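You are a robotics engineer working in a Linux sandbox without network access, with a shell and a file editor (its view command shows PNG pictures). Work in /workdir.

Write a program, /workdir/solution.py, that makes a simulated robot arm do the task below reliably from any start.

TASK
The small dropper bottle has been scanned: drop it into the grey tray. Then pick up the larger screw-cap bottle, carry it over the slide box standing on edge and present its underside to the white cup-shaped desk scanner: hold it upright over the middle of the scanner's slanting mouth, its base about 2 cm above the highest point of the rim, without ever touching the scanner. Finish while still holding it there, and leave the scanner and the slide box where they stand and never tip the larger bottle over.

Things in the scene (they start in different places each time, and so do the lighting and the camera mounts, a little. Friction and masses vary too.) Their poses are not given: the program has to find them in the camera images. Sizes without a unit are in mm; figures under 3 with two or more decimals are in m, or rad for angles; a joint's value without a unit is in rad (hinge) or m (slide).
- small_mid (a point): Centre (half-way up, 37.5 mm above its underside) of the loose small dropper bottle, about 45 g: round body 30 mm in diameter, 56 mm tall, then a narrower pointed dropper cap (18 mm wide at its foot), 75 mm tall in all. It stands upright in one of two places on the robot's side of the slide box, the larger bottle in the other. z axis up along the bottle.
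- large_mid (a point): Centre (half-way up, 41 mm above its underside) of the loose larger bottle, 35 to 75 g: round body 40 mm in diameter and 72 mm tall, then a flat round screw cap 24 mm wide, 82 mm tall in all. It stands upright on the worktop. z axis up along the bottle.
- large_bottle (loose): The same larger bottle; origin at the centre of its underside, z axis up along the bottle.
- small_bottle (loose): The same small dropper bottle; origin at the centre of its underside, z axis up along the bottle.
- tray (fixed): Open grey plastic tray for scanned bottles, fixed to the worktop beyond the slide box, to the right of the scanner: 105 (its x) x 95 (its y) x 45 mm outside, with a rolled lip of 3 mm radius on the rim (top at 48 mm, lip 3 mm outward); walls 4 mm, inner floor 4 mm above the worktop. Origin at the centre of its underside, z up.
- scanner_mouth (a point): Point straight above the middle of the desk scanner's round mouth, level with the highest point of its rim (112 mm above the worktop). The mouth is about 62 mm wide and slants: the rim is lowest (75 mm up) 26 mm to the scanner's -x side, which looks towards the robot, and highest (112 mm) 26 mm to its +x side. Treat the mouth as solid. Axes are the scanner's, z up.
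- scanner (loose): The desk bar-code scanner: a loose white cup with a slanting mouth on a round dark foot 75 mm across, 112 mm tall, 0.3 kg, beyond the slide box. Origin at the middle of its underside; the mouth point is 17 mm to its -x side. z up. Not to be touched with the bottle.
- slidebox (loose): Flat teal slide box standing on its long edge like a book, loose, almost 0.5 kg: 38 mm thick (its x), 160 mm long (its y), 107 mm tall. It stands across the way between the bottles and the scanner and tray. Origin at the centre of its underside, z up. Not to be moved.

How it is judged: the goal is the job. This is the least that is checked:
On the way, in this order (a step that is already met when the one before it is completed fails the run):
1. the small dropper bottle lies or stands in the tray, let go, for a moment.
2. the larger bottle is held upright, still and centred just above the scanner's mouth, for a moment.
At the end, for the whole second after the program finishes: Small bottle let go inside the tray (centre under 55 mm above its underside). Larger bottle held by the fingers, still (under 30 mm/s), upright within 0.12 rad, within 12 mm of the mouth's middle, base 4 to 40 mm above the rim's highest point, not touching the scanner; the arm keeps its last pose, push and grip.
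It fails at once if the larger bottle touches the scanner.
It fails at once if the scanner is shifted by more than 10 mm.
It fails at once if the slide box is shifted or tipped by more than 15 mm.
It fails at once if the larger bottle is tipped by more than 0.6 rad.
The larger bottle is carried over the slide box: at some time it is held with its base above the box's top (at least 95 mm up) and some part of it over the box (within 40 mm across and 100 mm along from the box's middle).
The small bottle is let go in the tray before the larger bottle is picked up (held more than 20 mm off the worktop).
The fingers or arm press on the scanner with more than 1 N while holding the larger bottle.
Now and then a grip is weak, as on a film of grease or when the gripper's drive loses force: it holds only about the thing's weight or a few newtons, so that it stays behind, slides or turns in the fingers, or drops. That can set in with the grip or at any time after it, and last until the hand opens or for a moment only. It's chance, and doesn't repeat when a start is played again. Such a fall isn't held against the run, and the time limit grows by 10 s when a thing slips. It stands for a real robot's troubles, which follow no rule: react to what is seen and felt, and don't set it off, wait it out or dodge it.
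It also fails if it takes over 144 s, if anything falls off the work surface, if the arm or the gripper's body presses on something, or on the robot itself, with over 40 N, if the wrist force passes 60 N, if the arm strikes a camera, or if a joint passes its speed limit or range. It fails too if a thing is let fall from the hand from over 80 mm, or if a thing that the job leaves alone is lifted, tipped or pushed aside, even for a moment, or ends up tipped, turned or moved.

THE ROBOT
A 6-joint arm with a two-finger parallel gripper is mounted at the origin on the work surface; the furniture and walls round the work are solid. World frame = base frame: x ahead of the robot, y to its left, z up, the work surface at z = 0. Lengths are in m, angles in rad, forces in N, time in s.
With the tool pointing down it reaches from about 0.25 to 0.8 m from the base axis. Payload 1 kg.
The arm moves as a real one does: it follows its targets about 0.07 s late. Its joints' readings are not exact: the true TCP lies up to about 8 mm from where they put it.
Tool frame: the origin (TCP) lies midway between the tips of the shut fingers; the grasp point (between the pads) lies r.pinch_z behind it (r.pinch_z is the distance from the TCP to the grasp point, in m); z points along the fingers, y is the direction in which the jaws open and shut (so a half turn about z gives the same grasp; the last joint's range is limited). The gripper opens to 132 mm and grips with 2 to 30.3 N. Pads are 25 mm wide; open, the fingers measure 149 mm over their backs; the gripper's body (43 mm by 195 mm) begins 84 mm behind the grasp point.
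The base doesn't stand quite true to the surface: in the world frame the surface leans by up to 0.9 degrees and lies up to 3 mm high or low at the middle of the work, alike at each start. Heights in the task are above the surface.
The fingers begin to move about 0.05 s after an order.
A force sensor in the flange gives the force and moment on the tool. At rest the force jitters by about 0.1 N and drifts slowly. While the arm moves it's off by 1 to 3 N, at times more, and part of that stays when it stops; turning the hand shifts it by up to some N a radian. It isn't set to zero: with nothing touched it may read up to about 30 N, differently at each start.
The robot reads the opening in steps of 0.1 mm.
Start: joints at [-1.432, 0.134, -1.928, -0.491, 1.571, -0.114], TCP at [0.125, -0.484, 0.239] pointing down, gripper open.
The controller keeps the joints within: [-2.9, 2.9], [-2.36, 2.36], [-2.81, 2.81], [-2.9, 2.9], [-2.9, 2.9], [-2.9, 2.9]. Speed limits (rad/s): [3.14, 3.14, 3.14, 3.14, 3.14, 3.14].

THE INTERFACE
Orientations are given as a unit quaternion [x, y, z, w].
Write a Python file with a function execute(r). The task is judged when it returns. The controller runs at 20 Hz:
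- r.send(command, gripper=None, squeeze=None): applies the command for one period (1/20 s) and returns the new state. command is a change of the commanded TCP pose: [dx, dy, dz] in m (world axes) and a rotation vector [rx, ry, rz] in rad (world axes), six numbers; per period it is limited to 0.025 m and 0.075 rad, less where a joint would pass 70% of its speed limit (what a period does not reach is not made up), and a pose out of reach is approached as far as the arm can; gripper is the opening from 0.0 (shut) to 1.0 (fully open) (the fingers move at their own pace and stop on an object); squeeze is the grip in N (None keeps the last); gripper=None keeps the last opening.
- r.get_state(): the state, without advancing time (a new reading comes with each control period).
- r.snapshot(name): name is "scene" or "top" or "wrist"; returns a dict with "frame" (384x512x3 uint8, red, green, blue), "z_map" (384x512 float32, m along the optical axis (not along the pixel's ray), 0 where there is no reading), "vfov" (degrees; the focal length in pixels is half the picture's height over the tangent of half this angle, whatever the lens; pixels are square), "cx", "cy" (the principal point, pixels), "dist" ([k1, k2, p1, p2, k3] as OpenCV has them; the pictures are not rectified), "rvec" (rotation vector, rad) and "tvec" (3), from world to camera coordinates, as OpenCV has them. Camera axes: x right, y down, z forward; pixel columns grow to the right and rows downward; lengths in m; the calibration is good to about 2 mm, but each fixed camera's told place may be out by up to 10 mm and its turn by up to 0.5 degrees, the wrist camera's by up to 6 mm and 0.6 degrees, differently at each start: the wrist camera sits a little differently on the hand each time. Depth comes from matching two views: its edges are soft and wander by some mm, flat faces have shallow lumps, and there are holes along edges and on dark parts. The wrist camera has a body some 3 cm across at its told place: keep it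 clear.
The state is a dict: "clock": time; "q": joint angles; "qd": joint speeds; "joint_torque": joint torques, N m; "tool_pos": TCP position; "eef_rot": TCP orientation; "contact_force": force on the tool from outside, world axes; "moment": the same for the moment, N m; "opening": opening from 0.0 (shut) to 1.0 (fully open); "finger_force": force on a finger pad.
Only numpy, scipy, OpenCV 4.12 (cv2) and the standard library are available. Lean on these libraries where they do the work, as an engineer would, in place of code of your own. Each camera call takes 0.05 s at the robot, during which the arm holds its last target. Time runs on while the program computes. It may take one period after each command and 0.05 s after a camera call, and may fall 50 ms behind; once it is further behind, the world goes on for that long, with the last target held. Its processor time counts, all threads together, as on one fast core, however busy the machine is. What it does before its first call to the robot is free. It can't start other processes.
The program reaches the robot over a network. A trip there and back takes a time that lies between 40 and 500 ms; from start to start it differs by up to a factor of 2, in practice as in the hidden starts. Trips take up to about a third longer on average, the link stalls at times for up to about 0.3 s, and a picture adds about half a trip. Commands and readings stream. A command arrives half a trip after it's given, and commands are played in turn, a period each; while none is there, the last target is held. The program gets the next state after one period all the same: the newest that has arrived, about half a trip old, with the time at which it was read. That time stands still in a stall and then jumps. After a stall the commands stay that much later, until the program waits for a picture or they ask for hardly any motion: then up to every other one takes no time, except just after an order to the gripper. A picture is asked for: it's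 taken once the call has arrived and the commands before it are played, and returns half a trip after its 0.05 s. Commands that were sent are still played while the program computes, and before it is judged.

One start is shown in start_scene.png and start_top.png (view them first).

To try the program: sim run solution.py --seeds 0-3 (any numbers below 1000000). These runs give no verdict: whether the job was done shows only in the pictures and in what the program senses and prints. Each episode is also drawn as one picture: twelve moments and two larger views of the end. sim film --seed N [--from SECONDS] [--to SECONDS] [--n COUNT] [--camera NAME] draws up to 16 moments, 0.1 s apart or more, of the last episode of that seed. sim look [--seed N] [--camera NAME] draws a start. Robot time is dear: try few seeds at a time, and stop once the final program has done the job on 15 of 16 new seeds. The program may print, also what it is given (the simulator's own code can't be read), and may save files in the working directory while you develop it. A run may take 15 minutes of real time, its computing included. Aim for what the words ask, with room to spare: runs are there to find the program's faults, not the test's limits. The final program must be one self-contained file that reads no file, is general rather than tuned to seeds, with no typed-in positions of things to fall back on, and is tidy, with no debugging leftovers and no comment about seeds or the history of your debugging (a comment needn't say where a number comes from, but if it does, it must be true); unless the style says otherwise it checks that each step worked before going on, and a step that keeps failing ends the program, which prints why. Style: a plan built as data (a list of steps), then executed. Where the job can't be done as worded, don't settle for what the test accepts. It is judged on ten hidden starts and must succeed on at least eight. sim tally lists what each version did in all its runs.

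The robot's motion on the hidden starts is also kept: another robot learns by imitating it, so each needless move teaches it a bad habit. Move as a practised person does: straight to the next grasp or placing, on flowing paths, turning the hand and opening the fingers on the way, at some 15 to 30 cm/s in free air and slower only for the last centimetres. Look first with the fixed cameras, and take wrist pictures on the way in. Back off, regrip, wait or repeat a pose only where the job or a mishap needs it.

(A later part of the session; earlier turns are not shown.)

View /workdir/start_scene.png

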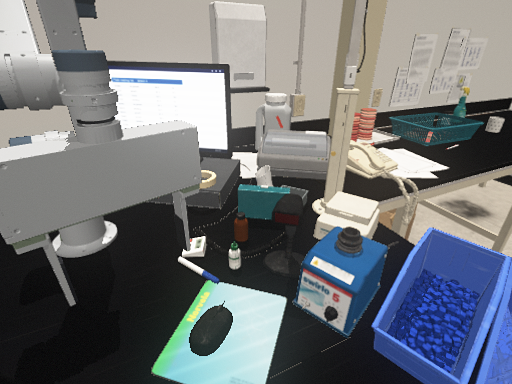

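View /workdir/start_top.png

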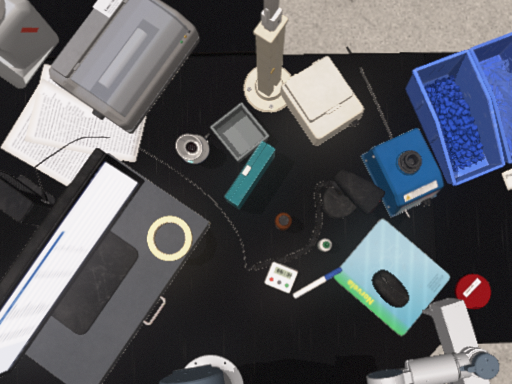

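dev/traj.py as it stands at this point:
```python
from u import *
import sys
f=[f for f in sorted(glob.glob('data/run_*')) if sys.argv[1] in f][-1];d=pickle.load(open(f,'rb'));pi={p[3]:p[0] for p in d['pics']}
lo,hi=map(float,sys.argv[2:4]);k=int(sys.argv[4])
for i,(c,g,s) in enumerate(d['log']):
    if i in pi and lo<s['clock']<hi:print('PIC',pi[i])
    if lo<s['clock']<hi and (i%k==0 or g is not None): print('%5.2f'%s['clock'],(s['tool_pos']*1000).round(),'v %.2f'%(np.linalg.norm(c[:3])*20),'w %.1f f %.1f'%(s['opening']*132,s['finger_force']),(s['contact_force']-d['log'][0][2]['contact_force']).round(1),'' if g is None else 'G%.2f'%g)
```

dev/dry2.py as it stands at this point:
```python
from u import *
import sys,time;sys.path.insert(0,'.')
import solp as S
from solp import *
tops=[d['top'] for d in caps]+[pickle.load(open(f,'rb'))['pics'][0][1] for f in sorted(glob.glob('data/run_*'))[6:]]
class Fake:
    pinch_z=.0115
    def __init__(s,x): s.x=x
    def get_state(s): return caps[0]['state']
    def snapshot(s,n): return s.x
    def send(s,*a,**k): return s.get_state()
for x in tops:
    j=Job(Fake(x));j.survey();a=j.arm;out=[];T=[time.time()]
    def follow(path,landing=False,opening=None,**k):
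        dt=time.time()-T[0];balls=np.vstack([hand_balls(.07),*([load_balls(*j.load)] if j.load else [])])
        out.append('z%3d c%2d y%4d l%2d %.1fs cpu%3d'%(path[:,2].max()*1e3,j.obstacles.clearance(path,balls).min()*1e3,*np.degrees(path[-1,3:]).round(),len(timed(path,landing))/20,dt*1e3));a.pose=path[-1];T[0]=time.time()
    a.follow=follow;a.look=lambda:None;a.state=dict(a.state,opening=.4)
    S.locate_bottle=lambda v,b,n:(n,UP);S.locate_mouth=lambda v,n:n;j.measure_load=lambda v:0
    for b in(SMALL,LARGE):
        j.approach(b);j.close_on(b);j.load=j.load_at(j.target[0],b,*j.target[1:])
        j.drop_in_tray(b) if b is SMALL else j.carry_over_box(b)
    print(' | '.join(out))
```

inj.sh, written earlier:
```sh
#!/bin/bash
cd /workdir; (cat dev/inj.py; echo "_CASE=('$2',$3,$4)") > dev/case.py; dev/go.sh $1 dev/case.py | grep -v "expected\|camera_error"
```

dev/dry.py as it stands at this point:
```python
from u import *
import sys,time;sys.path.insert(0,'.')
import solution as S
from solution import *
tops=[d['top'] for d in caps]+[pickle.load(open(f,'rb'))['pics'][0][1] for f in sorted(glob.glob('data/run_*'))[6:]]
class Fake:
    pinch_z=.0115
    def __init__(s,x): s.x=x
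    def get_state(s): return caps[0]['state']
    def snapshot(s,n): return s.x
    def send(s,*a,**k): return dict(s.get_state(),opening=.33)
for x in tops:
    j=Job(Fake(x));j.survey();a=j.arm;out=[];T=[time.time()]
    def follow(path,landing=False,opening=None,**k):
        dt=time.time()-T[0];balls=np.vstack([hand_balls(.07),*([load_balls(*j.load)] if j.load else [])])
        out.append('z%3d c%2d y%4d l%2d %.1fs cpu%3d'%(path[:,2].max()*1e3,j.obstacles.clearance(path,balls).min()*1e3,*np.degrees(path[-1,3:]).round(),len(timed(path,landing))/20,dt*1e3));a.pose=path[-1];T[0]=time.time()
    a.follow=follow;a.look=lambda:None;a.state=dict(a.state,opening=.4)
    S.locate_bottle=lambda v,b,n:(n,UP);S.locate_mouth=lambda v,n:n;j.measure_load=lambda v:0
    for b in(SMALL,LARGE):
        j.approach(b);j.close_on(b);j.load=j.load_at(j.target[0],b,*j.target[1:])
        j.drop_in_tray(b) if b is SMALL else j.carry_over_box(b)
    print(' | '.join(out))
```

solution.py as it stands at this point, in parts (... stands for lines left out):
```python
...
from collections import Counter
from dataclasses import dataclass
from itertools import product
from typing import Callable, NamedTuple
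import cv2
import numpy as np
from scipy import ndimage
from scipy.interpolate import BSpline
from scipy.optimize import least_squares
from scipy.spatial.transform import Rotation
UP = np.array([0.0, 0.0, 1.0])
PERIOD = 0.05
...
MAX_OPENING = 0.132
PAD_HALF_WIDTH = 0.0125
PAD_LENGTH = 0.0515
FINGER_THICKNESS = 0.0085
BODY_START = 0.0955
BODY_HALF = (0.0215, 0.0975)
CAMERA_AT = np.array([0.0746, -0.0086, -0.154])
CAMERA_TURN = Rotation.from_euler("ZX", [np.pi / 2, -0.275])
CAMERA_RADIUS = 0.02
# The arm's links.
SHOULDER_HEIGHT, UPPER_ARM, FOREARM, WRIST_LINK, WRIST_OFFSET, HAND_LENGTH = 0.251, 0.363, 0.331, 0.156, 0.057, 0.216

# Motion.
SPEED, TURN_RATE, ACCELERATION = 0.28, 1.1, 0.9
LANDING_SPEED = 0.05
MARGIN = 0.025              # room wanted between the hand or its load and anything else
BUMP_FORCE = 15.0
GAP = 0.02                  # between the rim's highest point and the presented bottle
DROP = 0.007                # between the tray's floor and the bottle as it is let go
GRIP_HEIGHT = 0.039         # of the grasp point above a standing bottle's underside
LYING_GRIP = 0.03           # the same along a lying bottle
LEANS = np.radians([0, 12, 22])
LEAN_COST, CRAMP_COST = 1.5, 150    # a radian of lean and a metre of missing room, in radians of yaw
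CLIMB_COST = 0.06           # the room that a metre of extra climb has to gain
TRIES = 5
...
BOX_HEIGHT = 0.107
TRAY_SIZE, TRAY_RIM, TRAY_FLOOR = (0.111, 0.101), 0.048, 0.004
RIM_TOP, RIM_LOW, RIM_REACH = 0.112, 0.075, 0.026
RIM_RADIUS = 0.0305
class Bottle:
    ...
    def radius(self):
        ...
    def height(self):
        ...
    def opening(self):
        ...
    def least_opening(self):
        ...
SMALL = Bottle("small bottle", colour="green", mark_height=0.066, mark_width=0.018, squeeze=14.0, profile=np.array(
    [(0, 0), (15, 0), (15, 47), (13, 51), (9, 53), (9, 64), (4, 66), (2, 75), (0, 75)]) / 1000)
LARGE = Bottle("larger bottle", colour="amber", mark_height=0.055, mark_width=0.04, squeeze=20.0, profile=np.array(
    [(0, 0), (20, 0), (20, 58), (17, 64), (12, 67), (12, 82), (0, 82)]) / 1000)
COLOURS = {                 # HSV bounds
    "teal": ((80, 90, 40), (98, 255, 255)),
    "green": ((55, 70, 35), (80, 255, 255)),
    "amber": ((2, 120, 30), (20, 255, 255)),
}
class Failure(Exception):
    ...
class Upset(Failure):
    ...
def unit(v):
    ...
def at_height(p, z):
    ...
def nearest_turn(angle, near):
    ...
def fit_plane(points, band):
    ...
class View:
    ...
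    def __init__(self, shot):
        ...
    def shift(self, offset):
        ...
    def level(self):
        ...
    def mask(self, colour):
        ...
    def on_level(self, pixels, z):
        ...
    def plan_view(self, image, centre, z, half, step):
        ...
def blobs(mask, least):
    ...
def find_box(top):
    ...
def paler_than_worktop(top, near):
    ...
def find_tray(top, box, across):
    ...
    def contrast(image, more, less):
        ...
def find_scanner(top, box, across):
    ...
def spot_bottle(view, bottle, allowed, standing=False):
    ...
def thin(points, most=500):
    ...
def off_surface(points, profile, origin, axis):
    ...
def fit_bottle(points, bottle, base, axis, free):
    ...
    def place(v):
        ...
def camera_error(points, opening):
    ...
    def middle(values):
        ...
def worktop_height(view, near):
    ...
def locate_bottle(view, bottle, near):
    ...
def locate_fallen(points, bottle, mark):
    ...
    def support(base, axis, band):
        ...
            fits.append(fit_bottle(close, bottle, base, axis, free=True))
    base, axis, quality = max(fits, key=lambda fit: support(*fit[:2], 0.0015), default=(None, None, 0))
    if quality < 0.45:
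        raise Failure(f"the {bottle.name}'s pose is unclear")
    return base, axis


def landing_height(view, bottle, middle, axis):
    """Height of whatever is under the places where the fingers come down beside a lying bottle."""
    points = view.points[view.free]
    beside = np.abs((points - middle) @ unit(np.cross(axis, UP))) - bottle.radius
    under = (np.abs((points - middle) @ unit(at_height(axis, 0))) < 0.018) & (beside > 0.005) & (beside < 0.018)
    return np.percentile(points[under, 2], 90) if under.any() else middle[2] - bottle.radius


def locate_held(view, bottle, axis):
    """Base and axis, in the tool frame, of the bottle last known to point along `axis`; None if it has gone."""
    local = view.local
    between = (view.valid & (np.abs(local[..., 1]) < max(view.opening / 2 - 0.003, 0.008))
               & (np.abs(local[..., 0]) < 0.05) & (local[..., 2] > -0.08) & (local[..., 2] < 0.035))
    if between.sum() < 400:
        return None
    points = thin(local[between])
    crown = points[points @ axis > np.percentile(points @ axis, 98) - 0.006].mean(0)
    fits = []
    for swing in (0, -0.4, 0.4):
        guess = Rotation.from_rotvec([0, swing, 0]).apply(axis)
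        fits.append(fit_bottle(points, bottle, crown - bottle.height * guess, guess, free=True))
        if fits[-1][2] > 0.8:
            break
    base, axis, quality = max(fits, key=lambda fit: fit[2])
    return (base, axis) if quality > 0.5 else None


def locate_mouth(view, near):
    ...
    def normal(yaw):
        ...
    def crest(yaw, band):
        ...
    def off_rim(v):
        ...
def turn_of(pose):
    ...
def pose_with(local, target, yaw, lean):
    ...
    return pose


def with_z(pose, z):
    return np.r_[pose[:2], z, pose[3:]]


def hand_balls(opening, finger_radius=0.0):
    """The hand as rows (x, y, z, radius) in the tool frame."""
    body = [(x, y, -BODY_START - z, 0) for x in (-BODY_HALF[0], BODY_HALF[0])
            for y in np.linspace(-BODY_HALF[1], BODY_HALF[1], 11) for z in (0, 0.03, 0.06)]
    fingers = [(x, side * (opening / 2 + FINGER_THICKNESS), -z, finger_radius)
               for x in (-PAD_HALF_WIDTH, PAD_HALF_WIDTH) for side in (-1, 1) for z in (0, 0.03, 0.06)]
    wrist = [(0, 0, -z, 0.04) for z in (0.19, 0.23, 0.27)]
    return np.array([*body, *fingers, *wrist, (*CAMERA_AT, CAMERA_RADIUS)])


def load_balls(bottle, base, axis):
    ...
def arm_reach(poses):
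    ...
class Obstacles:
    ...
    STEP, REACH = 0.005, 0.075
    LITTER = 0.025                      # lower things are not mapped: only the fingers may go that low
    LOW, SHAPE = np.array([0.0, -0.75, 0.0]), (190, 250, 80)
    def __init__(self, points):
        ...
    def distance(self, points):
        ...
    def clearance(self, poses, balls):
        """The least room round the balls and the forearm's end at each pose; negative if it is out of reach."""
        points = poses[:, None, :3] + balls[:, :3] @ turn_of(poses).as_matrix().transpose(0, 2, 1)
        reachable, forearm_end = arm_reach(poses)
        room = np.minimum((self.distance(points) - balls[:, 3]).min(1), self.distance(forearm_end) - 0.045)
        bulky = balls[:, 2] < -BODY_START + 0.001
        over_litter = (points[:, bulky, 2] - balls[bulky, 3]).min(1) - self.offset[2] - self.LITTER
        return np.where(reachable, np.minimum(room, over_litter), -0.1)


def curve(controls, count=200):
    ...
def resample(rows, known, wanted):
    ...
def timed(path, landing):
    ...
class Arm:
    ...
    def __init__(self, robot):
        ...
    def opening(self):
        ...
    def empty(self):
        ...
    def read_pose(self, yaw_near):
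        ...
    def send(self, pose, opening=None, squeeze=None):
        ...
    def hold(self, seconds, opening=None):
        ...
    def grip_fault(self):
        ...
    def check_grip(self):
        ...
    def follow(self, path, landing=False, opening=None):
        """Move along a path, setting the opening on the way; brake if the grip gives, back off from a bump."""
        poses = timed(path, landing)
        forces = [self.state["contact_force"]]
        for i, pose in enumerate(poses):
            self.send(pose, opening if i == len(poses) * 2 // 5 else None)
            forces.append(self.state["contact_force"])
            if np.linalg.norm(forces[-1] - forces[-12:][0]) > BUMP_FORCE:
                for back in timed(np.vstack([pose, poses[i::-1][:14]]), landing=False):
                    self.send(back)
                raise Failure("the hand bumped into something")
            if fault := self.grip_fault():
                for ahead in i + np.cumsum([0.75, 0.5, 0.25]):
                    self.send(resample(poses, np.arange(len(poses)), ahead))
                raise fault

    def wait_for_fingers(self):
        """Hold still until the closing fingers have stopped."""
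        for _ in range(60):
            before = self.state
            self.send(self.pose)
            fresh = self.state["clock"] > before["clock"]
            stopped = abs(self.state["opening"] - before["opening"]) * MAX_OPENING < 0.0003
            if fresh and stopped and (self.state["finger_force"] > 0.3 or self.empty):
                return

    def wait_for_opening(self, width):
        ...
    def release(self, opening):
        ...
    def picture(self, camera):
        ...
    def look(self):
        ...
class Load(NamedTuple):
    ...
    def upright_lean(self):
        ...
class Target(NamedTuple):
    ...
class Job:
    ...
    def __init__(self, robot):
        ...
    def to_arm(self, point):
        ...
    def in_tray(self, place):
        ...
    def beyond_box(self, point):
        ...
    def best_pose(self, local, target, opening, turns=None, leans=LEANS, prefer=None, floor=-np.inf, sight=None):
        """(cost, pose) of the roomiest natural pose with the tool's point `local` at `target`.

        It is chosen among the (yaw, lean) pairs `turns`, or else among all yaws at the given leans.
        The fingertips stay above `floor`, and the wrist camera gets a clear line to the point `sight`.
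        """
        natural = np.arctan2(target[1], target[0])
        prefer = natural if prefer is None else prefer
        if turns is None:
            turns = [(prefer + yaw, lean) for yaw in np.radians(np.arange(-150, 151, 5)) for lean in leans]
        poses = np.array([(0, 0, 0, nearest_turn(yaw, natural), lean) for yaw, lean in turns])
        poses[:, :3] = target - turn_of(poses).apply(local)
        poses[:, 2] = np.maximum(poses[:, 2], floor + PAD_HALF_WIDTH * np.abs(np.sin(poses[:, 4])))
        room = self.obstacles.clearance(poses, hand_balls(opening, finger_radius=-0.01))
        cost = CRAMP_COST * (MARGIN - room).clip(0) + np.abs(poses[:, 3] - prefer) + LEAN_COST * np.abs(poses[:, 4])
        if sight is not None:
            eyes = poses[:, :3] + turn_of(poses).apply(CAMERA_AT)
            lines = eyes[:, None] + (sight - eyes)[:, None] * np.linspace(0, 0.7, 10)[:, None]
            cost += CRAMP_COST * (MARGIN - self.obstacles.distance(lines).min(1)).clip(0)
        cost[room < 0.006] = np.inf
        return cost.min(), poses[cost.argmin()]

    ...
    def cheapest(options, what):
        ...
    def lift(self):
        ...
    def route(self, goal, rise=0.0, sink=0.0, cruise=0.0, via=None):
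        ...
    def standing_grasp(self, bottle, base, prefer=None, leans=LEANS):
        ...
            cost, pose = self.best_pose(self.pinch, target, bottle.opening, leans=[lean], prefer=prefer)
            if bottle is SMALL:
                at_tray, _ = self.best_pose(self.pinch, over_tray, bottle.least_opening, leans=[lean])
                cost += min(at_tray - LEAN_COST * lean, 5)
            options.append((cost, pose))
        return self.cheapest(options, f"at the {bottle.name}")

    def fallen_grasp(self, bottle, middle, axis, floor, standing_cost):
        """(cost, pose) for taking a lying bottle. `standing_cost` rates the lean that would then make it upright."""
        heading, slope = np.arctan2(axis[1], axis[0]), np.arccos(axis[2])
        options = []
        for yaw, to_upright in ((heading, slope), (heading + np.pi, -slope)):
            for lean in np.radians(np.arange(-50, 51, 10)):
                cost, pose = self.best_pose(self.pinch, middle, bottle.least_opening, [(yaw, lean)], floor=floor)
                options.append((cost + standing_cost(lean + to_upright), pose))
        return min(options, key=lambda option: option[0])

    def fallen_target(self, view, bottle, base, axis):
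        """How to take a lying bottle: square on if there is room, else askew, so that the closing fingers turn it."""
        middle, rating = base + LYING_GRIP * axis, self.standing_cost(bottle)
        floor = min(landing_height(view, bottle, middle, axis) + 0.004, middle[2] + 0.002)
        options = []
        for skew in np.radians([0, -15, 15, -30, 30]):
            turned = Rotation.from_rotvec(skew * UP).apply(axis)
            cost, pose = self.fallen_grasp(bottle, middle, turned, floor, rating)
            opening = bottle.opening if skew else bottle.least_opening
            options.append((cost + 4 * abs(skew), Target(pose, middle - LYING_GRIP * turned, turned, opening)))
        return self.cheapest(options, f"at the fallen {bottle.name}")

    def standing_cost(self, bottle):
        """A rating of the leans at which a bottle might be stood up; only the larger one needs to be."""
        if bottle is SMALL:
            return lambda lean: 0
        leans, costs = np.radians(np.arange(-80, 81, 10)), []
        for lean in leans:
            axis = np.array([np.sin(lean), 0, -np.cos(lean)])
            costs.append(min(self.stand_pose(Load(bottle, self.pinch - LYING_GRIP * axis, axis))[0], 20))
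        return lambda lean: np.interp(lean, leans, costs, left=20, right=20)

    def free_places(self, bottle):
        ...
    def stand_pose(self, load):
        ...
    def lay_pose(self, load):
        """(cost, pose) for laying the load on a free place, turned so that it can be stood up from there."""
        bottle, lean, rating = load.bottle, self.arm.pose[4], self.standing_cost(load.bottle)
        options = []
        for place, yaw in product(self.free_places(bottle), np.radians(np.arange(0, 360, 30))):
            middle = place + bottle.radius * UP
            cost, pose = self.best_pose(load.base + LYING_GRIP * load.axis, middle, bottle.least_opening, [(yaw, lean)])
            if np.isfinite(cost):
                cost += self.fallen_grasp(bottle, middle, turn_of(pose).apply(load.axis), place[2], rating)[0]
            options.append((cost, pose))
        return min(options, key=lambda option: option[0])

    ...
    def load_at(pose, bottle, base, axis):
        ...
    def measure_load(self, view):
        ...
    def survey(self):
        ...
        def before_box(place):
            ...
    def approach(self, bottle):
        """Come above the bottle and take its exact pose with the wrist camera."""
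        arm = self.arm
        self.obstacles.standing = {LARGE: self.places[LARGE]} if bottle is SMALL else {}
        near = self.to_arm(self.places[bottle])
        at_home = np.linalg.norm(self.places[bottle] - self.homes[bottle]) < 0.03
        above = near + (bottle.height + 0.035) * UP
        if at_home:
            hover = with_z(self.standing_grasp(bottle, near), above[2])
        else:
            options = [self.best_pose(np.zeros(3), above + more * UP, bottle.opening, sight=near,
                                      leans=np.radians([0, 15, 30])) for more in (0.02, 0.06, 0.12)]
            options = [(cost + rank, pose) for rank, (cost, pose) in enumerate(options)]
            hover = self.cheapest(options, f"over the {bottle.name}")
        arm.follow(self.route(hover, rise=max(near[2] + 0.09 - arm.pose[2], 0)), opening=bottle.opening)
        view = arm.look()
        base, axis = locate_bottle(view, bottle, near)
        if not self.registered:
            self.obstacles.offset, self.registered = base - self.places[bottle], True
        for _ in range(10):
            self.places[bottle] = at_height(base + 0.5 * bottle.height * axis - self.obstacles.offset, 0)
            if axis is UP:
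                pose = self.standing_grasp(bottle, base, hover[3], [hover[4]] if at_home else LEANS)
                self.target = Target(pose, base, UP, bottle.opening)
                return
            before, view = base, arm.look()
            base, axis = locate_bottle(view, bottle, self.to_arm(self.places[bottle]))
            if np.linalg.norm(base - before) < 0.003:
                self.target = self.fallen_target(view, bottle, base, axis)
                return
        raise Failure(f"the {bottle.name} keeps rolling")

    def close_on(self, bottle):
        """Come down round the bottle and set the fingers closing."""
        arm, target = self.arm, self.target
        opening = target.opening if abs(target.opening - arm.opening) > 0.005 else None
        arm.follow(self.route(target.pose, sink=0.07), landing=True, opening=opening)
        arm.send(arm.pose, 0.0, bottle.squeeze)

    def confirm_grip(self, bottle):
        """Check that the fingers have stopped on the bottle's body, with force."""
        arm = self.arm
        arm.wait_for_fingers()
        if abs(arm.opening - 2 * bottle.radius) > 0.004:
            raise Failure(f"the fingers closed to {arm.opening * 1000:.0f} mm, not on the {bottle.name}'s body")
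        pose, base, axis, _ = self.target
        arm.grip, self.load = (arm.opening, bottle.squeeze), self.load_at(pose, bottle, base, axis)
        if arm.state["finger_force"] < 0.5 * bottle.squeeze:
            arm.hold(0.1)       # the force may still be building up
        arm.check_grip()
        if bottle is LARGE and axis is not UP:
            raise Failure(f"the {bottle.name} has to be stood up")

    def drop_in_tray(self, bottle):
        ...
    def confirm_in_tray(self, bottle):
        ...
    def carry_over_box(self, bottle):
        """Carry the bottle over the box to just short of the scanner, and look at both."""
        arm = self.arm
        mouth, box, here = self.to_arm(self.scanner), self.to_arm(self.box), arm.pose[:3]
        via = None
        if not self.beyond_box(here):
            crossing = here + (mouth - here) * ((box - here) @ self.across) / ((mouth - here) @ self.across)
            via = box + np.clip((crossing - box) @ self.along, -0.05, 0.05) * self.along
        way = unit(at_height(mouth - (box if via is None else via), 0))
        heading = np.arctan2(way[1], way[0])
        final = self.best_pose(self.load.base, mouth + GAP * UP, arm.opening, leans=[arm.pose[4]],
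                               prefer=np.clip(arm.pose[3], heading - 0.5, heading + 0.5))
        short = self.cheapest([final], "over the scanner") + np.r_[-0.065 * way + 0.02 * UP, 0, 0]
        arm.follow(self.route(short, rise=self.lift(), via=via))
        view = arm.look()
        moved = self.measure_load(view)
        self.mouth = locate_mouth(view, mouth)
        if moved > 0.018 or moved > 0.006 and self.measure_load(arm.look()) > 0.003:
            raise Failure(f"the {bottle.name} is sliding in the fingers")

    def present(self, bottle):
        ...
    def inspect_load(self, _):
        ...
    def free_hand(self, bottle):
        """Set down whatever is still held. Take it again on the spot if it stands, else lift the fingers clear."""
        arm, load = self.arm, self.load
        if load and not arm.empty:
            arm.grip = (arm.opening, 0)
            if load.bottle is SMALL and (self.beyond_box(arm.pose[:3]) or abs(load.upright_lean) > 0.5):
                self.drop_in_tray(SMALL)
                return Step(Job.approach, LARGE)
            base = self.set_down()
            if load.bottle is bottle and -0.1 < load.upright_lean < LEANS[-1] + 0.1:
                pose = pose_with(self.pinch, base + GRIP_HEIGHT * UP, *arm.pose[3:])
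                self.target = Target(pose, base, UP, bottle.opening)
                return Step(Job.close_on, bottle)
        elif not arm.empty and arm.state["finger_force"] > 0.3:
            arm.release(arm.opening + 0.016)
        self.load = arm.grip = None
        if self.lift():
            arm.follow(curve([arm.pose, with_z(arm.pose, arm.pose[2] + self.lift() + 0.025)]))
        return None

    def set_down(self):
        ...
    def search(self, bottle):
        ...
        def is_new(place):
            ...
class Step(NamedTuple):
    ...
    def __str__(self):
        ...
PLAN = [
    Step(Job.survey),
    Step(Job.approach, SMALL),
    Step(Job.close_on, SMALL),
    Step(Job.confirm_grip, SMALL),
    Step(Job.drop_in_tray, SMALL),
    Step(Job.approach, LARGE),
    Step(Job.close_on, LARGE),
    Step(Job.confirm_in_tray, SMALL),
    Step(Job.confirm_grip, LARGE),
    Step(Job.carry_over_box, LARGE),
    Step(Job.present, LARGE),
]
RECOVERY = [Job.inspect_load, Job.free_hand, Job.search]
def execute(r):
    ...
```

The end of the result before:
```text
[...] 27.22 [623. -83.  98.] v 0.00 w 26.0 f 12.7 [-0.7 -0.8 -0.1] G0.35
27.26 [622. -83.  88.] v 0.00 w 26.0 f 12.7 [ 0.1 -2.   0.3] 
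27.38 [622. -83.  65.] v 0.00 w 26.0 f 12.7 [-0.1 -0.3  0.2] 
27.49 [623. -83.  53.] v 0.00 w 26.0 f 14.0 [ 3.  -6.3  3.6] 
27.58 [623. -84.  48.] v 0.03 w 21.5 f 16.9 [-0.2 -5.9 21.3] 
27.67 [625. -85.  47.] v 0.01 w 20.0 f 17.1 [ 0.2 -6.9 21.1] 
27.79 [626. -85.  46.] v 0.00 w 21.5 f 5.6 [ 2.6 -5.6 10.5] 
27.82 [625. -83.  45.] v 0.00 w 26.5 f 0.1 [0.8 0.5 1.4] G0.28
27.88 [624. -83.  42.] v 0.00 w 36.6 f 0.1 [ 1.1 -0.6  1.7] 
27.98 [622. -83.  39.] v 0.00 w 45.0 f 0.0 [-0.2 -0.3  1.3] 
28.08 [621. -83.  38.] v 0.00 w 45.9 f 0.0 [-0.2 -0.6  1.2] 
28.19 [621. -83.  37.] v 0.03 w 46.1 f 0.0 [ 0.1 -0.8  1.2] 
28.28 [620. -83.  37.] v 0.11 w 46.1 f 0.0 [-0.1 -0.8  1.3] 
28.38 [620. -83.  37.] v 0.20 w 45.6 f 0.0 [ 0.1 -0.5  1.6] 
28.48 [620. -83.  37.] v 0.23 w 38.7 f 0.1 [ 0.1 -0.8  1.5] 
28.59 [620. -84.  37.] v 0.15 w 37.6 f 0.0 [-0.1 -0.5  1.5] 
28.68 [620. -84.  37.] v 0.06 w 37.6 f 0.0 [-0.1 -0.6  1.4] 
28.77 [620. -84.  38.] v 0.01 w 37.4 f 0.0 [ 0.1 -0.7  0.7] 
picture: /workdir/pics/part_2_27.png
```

```bash
cd /workdir; python3 - <<'E'
exec(open('dev/ed.py').read())
a=s.index("def landing_height");b=s.index("def locate_held")
s=s[:a]+s[b:]
rep("        floor = min(landing_height(view, bottle, middle, axis) + 0.004, middle[2] + 0.002)\n","")
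rep("self.fallen_grasp(bottle, middle, turned, floor, rating)","self.fallen_grasp(bottle, middle, turned, rating)")
rep("turn_of(pose).apply(load.axis), place[2], rating)","turn_of(pose).apply(load.axis), rating)")
rep("def fallen_grasp(self, bottle, middle, axis, floor, standing_cost):","def fallen_grasp(self, bottle, middle, axis, standing_cost):")
rep("np.arccos(axis[2])\n        options = []","np.arccos(axis[2])\n        floor, options = middle[2] - bottle.radius + 0.004, []")
rep("def fallen_target(self, view, bottle","def fallen_target(self, bottle")
rep("self.fallen_target(view, bottle","self.fallen_target(bottle")
rep('''        view = arm.look()
        base, axis = locate_bottle(view, bottle, near)
''','''        base, axis = locate_bottle(arm.look(), bottle, near)
''')
rep('''            before, view = base, arm.look()
            base, axis = locate_bottle(view, bottle,''','''            before = base
            base, axis = locate_bottle(arm.look(), bottle,''')
rep("            if np.linalg.norm(base - before) < 0.003:","            if axis is not UP and np.linalg.norm(base - before) < 0.003:")
rep("2 * bottle.radius) > 0.004:","2 * bottle.radius) > 0.002:")
rep('''            arm.release(arm.opening + 0.016)
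''','''            wider = max(arm.opening + 0.016, bottle.least_opening)
            arm.release(wider)
            arm.wait_for_opening(wider - 0.005)
''')
save()
E
dev/inj.sh 27 small 15 4
```

```text
seed 27: ran (35.21 s, 0.63 s of it while the program computed)
  peaks (forces smoothed over 0.04 s; joint_speed as a share of its limit): {'wrist_N': 34.14, 'joint_speed': 0.35}
  printed:
       3.53 locate_bottle ([0.3516, -0.3014, -0.0034], [0.0, 0.0, 1.0])
       5.42 grasp [0.3538, -0.3022, 0.0244] [-20.  12.] w 29.7 f 14.0
      INJECT 6.1167 [ 0.368 -0.291  0.151 -0.308  0.209]
    drop in tray (small bottle): the grip has weakened to 5.6 N
      11.57 locate_bottle ([0.3959, -0.2872, 0.0117], [-0.3567, -0.9341, -0.0157])
      12.44 locate_bottle ([0.3967, -0.2873, 0.0119], [-0.3738, -0.9273, -0.0187])
      15.58 grasp [0.3865, -0.3224, 0.0084] [-82.  40.] w 65.9 f 6.2
    confirm grip (small bottle): the fingers closed to 66 mm, not on the small bottle's body
      15.58 release [0.3865, -0.3224, 0.0084] [-82.  40.]
    free hand (small bottle): the fingers do not open
      18.90 release [0.3865, -0.3224, 0.0084] [-82.  40.]
    free hand (small bottle): the fingers do not open
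      22.20 release [0.3865, -0.3224, 0.0084] [-82.  40.]
    free hand (small bottle): the fingers do not open
      25.51 release [0.3865, -0.3224, 0.0084] [-82.  40.]
    free hand (small bottle): the fingers do not open
      28.79 release [0.3865, -0.3224, 0.0084] [-82.  40.]
    free hand (small bottle): the fingers do not open
    giving up: free hand (small bottle) failed 5 times
      end 32.1 20956852019 offset [-0.0113, -0.0012, -0.0034] scanner [0.5592, 0.0427, 0.1086] pose [-82.  40.]
seed 27 drawn, picture: /workdir/pics/film_39_27.png
1 run
```

```bash
cd /workdir; python3 dev/traj.py 20956852019 14.7 16.6 2
```

View /workdir/pics/film_39_27.png

```text
14.80 [ 384. -323.  169.] v 0.14 w 65.9 f 0.0 [-0.4 -0.2  3.6] 
14.89 [ 384. -324.  155.] v 0.10 w 65.9 f 0.0 [-0.6  0.1  3.1] 
14.99 [ 384. -324.  128.] v 0.07 w 65.9 f 0.0 [-0.6 -0.1  3. ] 
15.09 [ 384. -323.   99.] v 0.03 w 65.9 f 0.0 [-1.  -0.4  2.2] 
15.18 [ 384. -323.   73.] v 0.00 w 65.9 f 0.0 [-0.4 -0.3  2.1] 
15.25 [ 383. -323.   56.] v 0.00 w 65.9 f 0.0 [-0.3  0.2  2. ] G0.00
15.30 [ 383. -323.   46.] v 0.00 w 65.9 f 0.0 [0.3 0.  2.6] 
15.41 [ 383. -323.   29.] v 0.00 w 65.9 f 0.0 [ 0.2 -0.6  2.3] 
15.49 [ 384. -323.   20.] v 0.00 w 65.9 f 0.0 [-0.  -0.8  1.9] 
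15.58 [ 384. -324.   14.] v 0.00 w 65.9 f 6.2 [-4.2  5.8 12.3] 
15.66 [ 384. -324.   13.] v 0.00 w 65.9 f 13.9 [-13.3  15.1  26.4] G0.62
15.69 [ 384. -324.   13.] v 0.00 w 65.9 f 14.9 [-13.9  15.9  28.5] 
15.77 [ 385. -324.   13.] v 0.00 w 64.2 f 10.5 [-2.  10.2 22.5] 
15.89 [ 387. -324.   13.] v 0.00 w 39.8 f 2.7 [1.9 0.2 6.9] 
16.00 [ 387. -324.   12.] v 0.00 w 31.9 f 13.0 [-0.3 -0.3  8.5] 
16.10 [ 387. -324.   12.] v 0.00 w 31.9 f 13.0 [-0.5 -0.5  8.5] 
16.20 [ 386. -325.   12.] v 0.00 w 35.8 f 4.9 [-11.5   0.7   6.5] 
16.27 [ 382. -325.   12.] v 0.00 w 45.2 f 13.9 [-29.    3.6  18.1] 
16.39 [ 381. -325.   12.] v 0.00 w 47.7 f 14.6 [-29.2   5.5  19.2] 
16.50 [ 381. -325.   12.] v 0.00 w 47.7 f 14.5 [-29.4   5.1  19. ]
```

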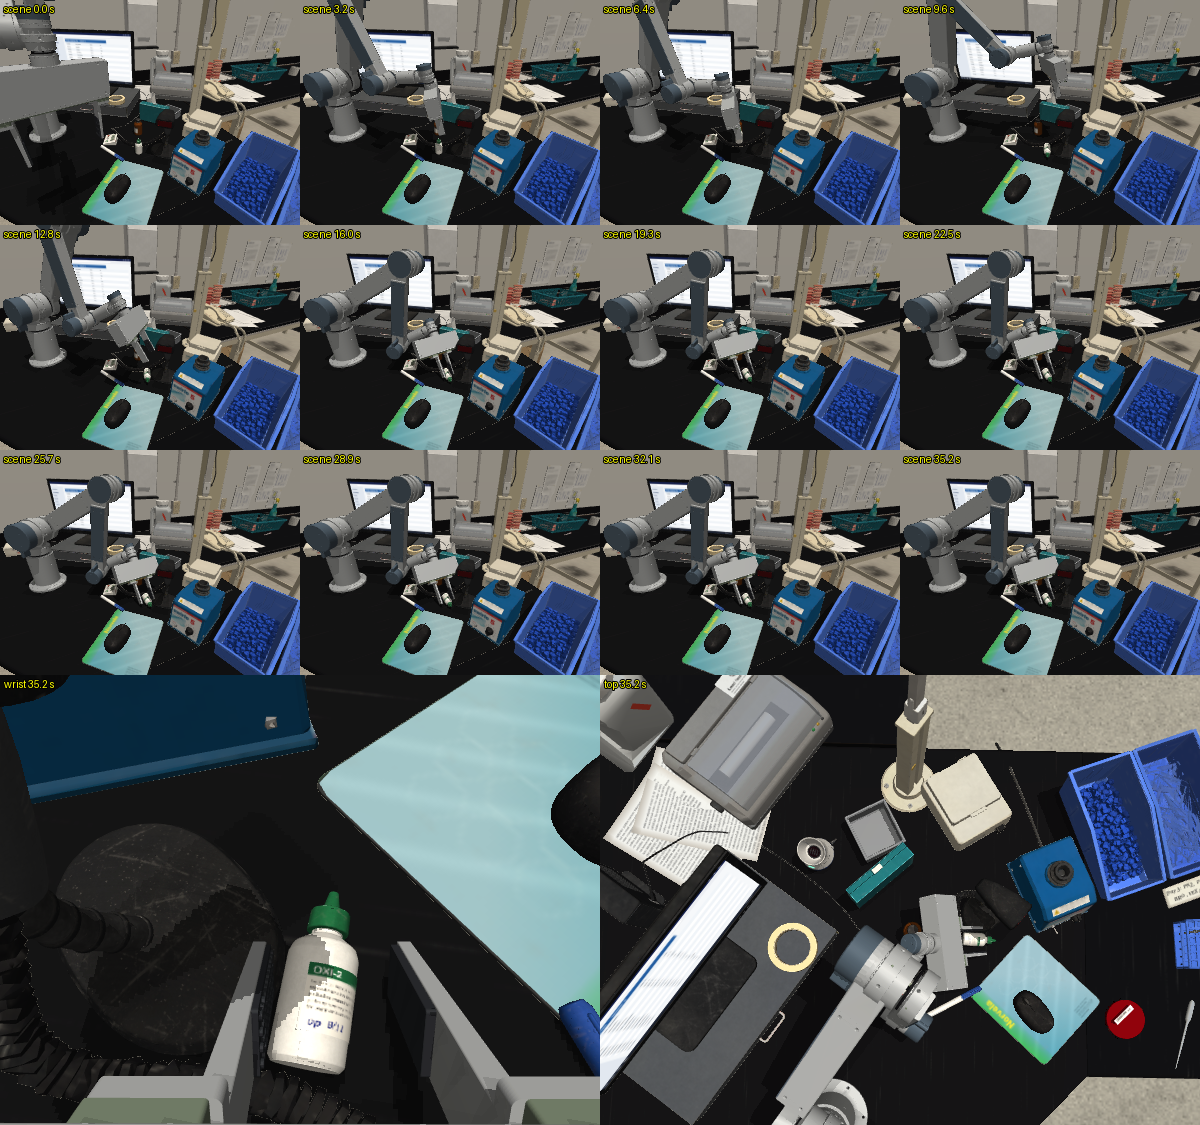

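```bash
cd /workdir; python3 - <<'E'
exec(open('dev/ed.py').read())
a=s.index("    def fallen_target");b=s.index("    def standing_cost")
s=s[:a]+'''    def fallen_target(self, view, bottle, base, axis):
        """How to take a lying bottle: square on if there is room, else askew, so that the closing fingers turn it."""
        rating, options = self.standing_cost(bottle), []
        around = view.points[view.free & (np.linalg.norm(view.points - base, axis=-1) < 0.1)][::4]
        around = around[off_surface(around, bottle.profile, base, axis) > 0.005]
        for along, skew in product((LYING_GRIP, 0.012), np.radians([0, -15, 15, -30, 30])):
            middle, turned = base + along * axis, Rotation.from_rotvec(skew * UP).apply(axis)
            cost, pose = self.fallen_grasp(bottle, middle, turned, rating)
            opening = bottle.least_opening + 0.03 * abs(skew)
            x, y, z = turn_of(pose).inv().apply(around - pose[:3]).T
            underfoot = np.sum((np.abs(x) < PAD_HALF_WIDTH) & (np.abs(y) < opening / 2 + FINGER_THICKNESS) & (z < 0))
            cost += 4 * abs(skew) + 50 * (LYING_GRIP - along) + 0.2 * min(underfoot, 100)
            options.append((cost, Target(pose, middle - along * turned, turned, opening)))
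        return self.cheapest(options, f"at the fallen {bottle.name}")

'''+s[b:]
rep("self.fallen_target(bottle","self.fallen_target(view, bottle")
rep('''            before = base
            base, axis = locate_bottle(arm.look(), bottle,''','''            before, view = base, arm.look()
            base, axis = locate_bottle(view, bottle,''')
rep('''        arm.follow(self.route(target.pose, sink=0.07), landing=True, opening=opening)
''','''        if target.axis is UP:
            arm.follow(self.route(target.pose, sink=0.07), landing=True, opening=opening)
        else:
            arm.follow(self.route(with_z(target.pose, target.pose[2] + 0.02), sink=0.06), landing=True, opening=opening)
            arm.feel_down(target.pose[2])
''')
rep('''    def wait_for_fingers(self''','''    def feel_down(self, z):
        """Creep down to a height; back off if the fingers meet something."""
        start, rest = self.pose, self.state["contact_force"]
        for height in np.r_[np.arange(start[2], z, -0.0006), [z] * 10]:
            self.send(with_z(start, height))
            if self.state["contact_force"][2] - rest[2] > BUMP_FORCE / 2:
                self.follow_blind(curve([self.pose, start]))
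                raise Failure("the fingers came down on something")

    def follow_blind(self, path):
        for pose in timed(path, landing=False):
            self.send(pose)

    def wait_for_fingers(self''')
rep('''                for back in timed(np.vstack([pose, poses[i::-1][:14]]), landing=False):
                    self.send(back)
''','''                self.follow_blind(np.vstack([pose, poses[i::-1][:14]]))
''')
s=s.replace("follow_blind","back_off")
rep('''            wider = max(arm.opening + 0.016, bottle.least_opening)
            arm.release(wider)
            arm.wait_for_opening(wider - 0.005)
''','''            arm.release(arm.opening + 0.012)
            arm.hold(0.5)
''')
save()
E
awk 'length>120{print FNR": "$0}' solution.py; dev/inj.sh 27 small 15 4; dev/inj.sh 29 larger 15 4
```

```text
seed 27: stopped at 28.49 s: the force at the wrist passed 60 N (28.49 s, 1.01 s of it while the program computed)
  peaks (forces smoothed over 0.04 s; joint_speed as a share of its limit): {'wrist_N': 61.61, 'joint_speed': 0.35}
  printed:
       3.53 locate_bottle ([0.3516, -0.3014, -0.0034], [0.0, 0.0, 1.0])
       5.42 grasp [0.3538, -0.3022, 0.0244] [-20.  12.] w 29.7 f 14.0
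      INJECT 6.1167 [ 0.368 -0.291  0.151 -0.308  0.209]
    drop in tray (small bottle): the grip has weakened to 5.6 N
      11.54 locate_bottle ([0.3966, -0.2878, 0.0117], [-0.3704, -0.9288, -0.0123])
      12.43 locate_bottle ([0.3965, -0.2877, 0.0119], [-0.3684, -0.9295, -0.0181])
    close on (small bottle): the fingers came down on something
      17.87 release [0.3912, -0.3062, 0.0287] [-97.  40.]
      23.61 locate_bottle ([0.3957, -0.2857, 0.0112], [-0.3534, -0.9355, -0.0047])
      24.56 locate_bottle ([0.396, -0.2853, 0.0114], [-0.3512, -0.9363, -0.0059])
seed 27 drawn, picture: /workdir/pics/film_40_27.png
1 run
seed 29: ran (72.21 s, 1.48 s of it while the program computed)
  peaks (forces smoothed over 0.04 s; joint_speed as a share of its limit): {'wrist_N': 6.58, 'joint_speed': 0.44}
  printed:
       3.64 locate_bottle ([0.3473, -0.304, -0.0043], [0.0, 0.0, 1.0])
       5.43 grasp [0.3496, -0.3046, 0.0234] [-16.  12.] w 29.7 f 14.0
       8.20 release [0.6189, -0.0988, 0.0344] [16. 12.]
      11.32 locate_bottle ([0.3924, -0.1759, -0.0036], [0.0, 0.0, 1.0])
      13.19 grasp [0.3924, -0.1759, 0.0239] [-9.  0.] w 39.6 f 20.0
      INJECT 13.9 [ 0.403 -0.163  0.157 -0.126  0.   ]
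    carry over box (larger bottle): the grip has weakened to 1.8 N
      18.48 locate_bottle ([0.4576, -0.1769, 0.017], [0.541, -0.841, -0.0107])
      19.43 locate_bottle ([0.4582, -0.1763, 0.0168], [0.5227, -0.8525, -0.0035])
      24.64 grasp [0.4728, -0.1981, 0.0059] [-73. -20.] w 45.2 f 17.1
    confirm grip (larger bottle): the fingers closed to 45 mm, not on the larger bottle's body
      24.64 release [0.4728, -0.1981, 0.0059] [-73. -20.]
      29.61 locate_bottle ([0.4587, -0.1762, 0.0169], [0.5018, -0.865, -0.0043])
      30.56 locate_bottle ([0.4587, -0.1757, 0.0168], [0.4985, -0.8669, -0.002])
      36.65 grasp [0.4736, -0.1997, 0.0054] [90. 10.] w 48.8 f 15.9
    confirm grip (larger bottle): the fingers closed to 49 mm, not on the larger bottle's body
      36.65 release [0.4736, -0.1997, 0.0054] [90. 10.]
      42.52 locate_bottle ([0.4626, -0.1728, 0.017], [0.3475, -0.9376, -0.0093])
      43.48 locate_bottle ([0.4625, -0.1725, 0.0169], [0.343, -0.9393, -0.0034])
      48.57 grasp [0.4714, -0.197, 0.006] [-70. -20.] w 39.8 f 20.0
    confirm grip (larger bottle): the larger bottle has to be stood up
      49.43 locate_held ([-0.0278, 0.0006, -0.002], [0.9451, -0.008, -0.3266])
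      55.70 release [0.3996, -0.1691, 0.0233] [31. 71.]
      62.17 locate_bottle ([0.3891, -0.1758, -0.0037], [0.0, 0.0, 1.0])
      64.23 grasp [0.3891, -0.1758, 0.0238] [-15.   0.] w 39.6 f 20.0
      66.88 locate_held ([0.0002, -0.0001, 0.0285], [-0.0058, 0.0126, -0.9999])
      66.92 locate_mouth [0.5601, 0.021, 0.1107]
      68.92 locate_held ([0.0003, -0.0002, 0.0284], [-0.0063, 0.011, -0.9999])
    presented: 0.7 mm off the middle, 21 mm above the rim, tilted 0.01 rad
      end 68.9 21066416078 offset [-0.0018, -0.0049, -0.0043] scanner [0.5559, 0.0224, 0.1077] pose [21.  0.]
seed 29 drawn, picture: /workdir/pics/film_41_29.png
1 run
```

```bash
cd /workdir; sim film --seed 27 --from 24.5 --to 28.4 --n 8 --camera top; sim film --seed 27 --from 27 --to 28.4 --n 8 --camera wrist; ls -t pics | head -2
```

View /workdir/pics/film_40_27.png

```text
picture: /workdir/pics/part_3_27.png
picture: /workdir/pics/part_4_27.png
part_4_27.png
part_3_27.png
```

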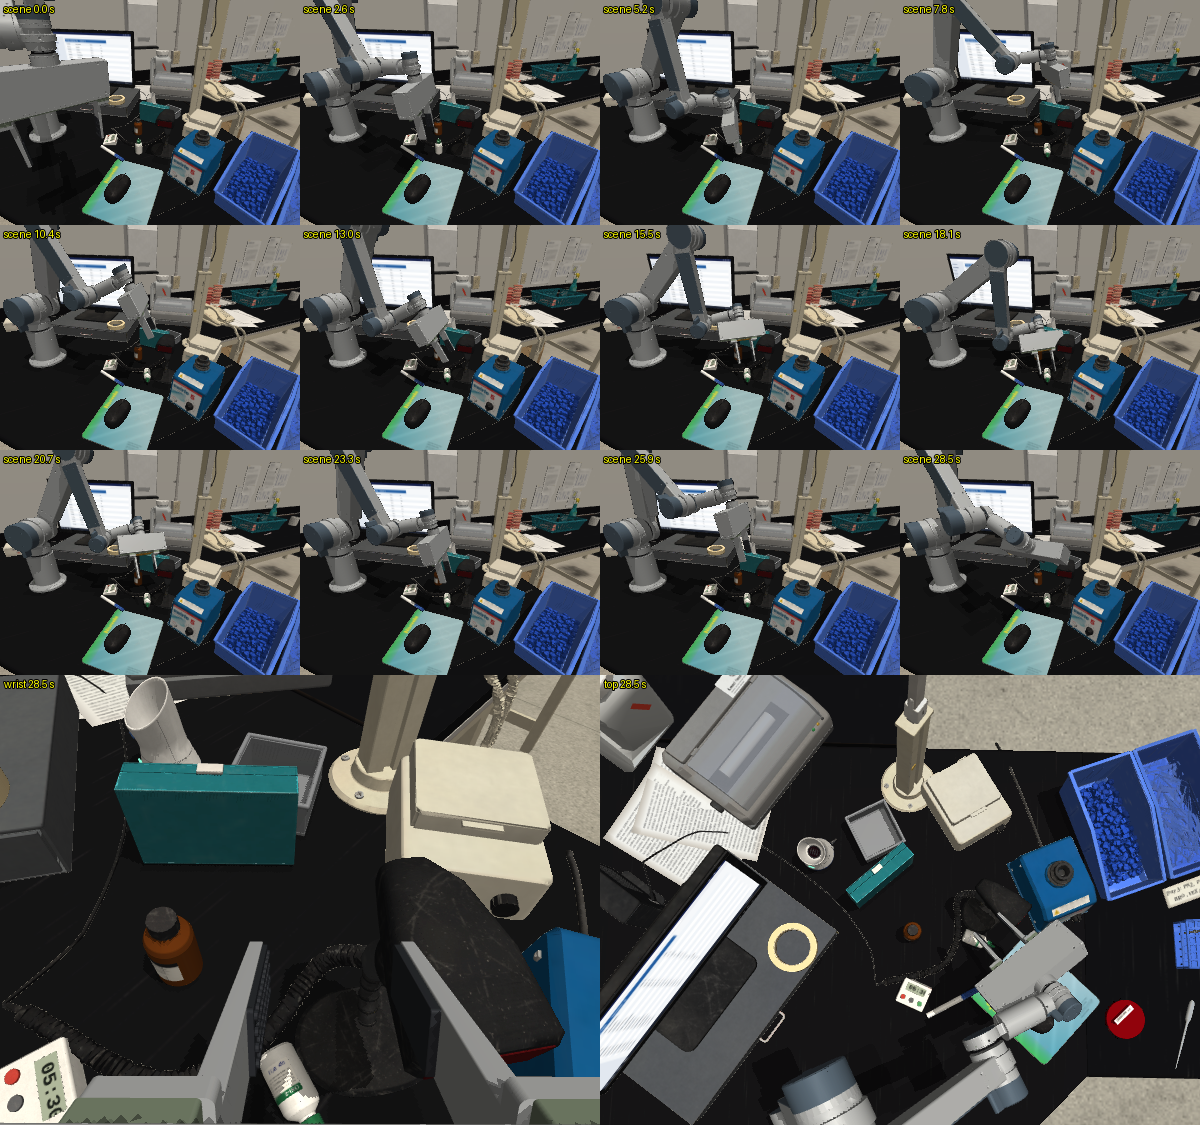

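```bash
cd /workdir; python3 - <<'E'
exec(open('dev/ed.py').read())
a=s.index("    def fallen_target");b=s.index("    def standing_cost")
s=s[:a]+'''    def fallen_target(self, view, bottle, base, axis):
        """How to take a lying bottle, if possible where the fingers come down on bare worktop."""
        rating, options = self.standing_cost(bottle), []
        around = view.points[view.free & (np.linalg.norm(view.points - base, axis=-1) < 0.1)][::4]
        around = around[off_surface(around, bottle.profile, base, axis) > 0.006]
        for along in (LYING_GRIP, 0.015):
            cost, pose = self.fallen_grasp(bottle, base + along * axis, axis, rating)
            x, y, z = turn_of(pose).inv().apply(around - pose[:3]).T
            under = (np.abs(x) < PAD_HALF_WIDTH) & (np.abs(y) < bottle.least_opening / 2 + FINGER_THICKNESS) & (z < 0)
            cost += 50 * (LYING_GRIP - along) + 0.03 * min(under.sum(), 100)
            options.append((cost, Target(pose, base, axis, bottle.least_opening)))
        return self.cheapest(options, f"at the fallen {bottle.name}")

'''+s[b:]
rep('''        room = self.obstacles.clearance(poses, hand_balls(opening, finger_radius=-0.01))
        cost = CRAMP_COST * (MARGIN - room).clip(0) + np.abs(poses[:, 3] - prefer) + LEAN_COST * np.abs(poses[:, 4])
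''','''        balls = hand_balls(opening)
        is_finger = balls[:, 2] > -BODY_START + 0.001
        finger_room = self.obstacles.clearance(poses, balls[is_finger])
        body_room = self.obstacles.clearance(poses, balls[~is_finger])
        cost = CRAMP_COST * np.maximum(MARGIN - body_room, FINGER_MARGIN - finger_room).clip(0)
        cost += np.abs(poses[:, 3] - prefer) + LEAN_COST * np.abs(poses[:, 4])
''')
rep("cost[room < 0.006] = np.inf","cost[(body_room < 0.01) | (finger_room < 0.006)] = np.inf")
rep("def hand_balls(opening, finger_radius=0.0):","def hand_balls(opening):")
rep("-z, finger_radius)","-z, 0)")
rep("BUMP_FORCE = ","FINGER_MARGIN = 0.015       # the same for the fingers at a grasp or a placing\nBUMP_FORCE = ")
rep("balls[bulky, 3]).min(1) -","balls[bulky, 3]).min(1, initial=1) -")
save()
t=s.replace("        return cost.min(), poses[cost.argmin()]","        ROOM.append((finger_room[cost.argmin()],body_room[cost.argmin()],np.isfinite(cost).sum(),target[0]))\n        return cost.min(), poses[cost.argmin()]")+"\nROOM=[]\n"
open('dev/solp.py','w').write(t)
E
awk 'length>120{print FNR": "$0}' solution.py
sed 's/import solution as S/import solp as S/;s/from solution import/from solp import/;s/for x in tops:/for x in tops[:21]+tops[-7:]:/' dev/dry.py > dev/dry2.py; echo "
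Q=np.array(ROOM);Q=Q[Q[:,3]>.6];print('tray: min finger room',Q[:,0].min(),'min feasible count',Q[:,2].min())" >> dev/dry2.py; python3 dev/dry2.py | sed 's/cpu *[0-9]*//g'; dev/inj.sh 27 small 15 4; dev/inj.sh 29 larger 15 4
```

```text
seed 27: ran (27.47 s, 1.32 s of it while the program computed)
  peaks (forces smoothed over 0.04 s; joint_speed as a share of its limit): {'wrist_N': 1.41, 'joint_speed': 0.46}
  printed:
       3.72 locate_bottle ([0.352, -0.3016, -0.0038], [0.0, 0.0, 1.0])
       5.56 grasp [0.3542, -0.3024, 0.024] [-20.  12.] w 29.7 f 14.0
      INJECT 6.2667 [ 0.369 -0.291  0.151 -0.308  0.209]
    drop in tray (small bottle): the grip has weakened to 0.0 N
      11.77 locate_bottle ([0.3975, -0.2868, 0.0116], [-0.3691, -0.9293, -0.0153])
      12.65 locate_bottle ([0.3973, -0.2871, 0.0118], [-0.3685, -0.9294, -0.0219])
    approach (small bottle): there is no room for the hand at the fallen small bottle
      15.10 locate_bottle ([0.3969, -0.2856, 0.0109], [-0.3674, -0.93, -0.0107])
      15.95 locate_bottle ([0.3963, -0.2853, 0.0108], [-0.3357, -0.942, -0.0062])
    approach (small bottle): there is no room for the hand at the fallen small bottle
      17.84 locate_bottle ([0.3966, -0.2848, 0.0108], [-0.3465, -0.938, -0.0075])
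      18.87 locate_bottle ([0.397, -0.2855, 0.0109], [-0.3688, -0.9295, -0.0061])
    approach (small bottle): there is no room for the hand at the fallen small bottle
      20.72 locate_bottle ([0.3972, -0.2842, 0.0107], [-0.3468, -0.9379, 0.0006])
      21.59 locate_bottle ([0.3963, -0.2851, 0.0112], [-0.3427, -0.9393, -0.0172])
    approach (small bottle): there is no room for the hand at the fallen small bottle
      23.43 locate_bottle ([0.3965, -0.285, 0.0107], [-0.3506, -0.9365, -0.0032])
      24.32 locate_bottle ([0.3967, -0.2847, 0.0109], [-0.3495, -0.9369, -0.0057])
    approach (small bottle): there is no room for the hand at the fallen small bottle
    giving up: approach (small bottle) failed 5 times
      end 24.3 21134682119 offset [-0.0109, -0.0014, -0.0038] scanner [0.5596, 0.0425, 0.1082] pose [-40.  15.]
seed 27 drawn, picture: /workdir/pics/film_42_27.png
1 run
seed 29: ran (24.41 s, 0.32 s of it while the program computed)
  peaks (forces smoothed over 0.04 s; joint_speed as a share of its limit): {'wrist_N': 1.5, 'joint_speed': 0.35}
  printed:
       3.61 locate_bottle ([0.3473, -0.3035, -0.0043], [0.0, 0.0, 1.0])
       5.40 grasp [0.3496, -0.3041, 0.0234] [-16.  12.] w 29.7 f 14.0
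       8.12 release [0.6189, -0.0983, 0.0344] [16. 12.]
      11.24 locate_bottle ([0.3923, -0.1757, -0.0036], [0.0, 0.0, 1.0])
      13.12 grasp [0.3923, -0.1757, 0.0239] [-9.  0.] w 39.6 f 20.0
    carry over box (larger bottle): the grip has weakened to 4.5 N
      14.32 locate_held ([0.0021, 0.0011, 0.0331], [-0.0187, -0.0158, -0.9997])
      14.48 release [0.3923, -0.1757, 0.032] [-9.  0.]
      INJECT 14.7833 [ 0.392 -0.176  0.032 -0.159  0.   ]
      16.48 grasp [0.3942, -0.1771, 0.0232] [-9.  0.] w 39.6 f 20.0
      19.12 locate_held ([-0.0001, -0.0003, 0.0259], [-0.0085, 0.0087, -0.9999])
      19.12 locate_mouth [0.5599, 0.021, 0.1107]
      21.07 locate_held ([-0.0004, -0.0004, 0.026], [-0.0042, 0.0106, -0.9999])
    presented: 0.2 mm off the middle, 20 mm above the rim, tilted 0.01 rad
      end 21.1 21165865619 offset [-0.0018, -0.0044, -0.0043] scanner [0.5559, 0.0229, 0.1077] pose [22.  0.]
seed 29 drawn, picture: /workdir/pics/film_43_29.png
1 run
Traceback (most recent call last):
  File "/workdir/dev/dry2.py", line 20, in <module>
    j.approach(b);j.close_on(b);j.load=j.load_at(j.target[0],b,*j.target[1:])
                                       ~~~~~~~~~^^^^^^^^^^^^^^^^^^^^^^^^^^^^^
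TypeError: Job.load_at() takes 4 positional arguments but 5 were given
```

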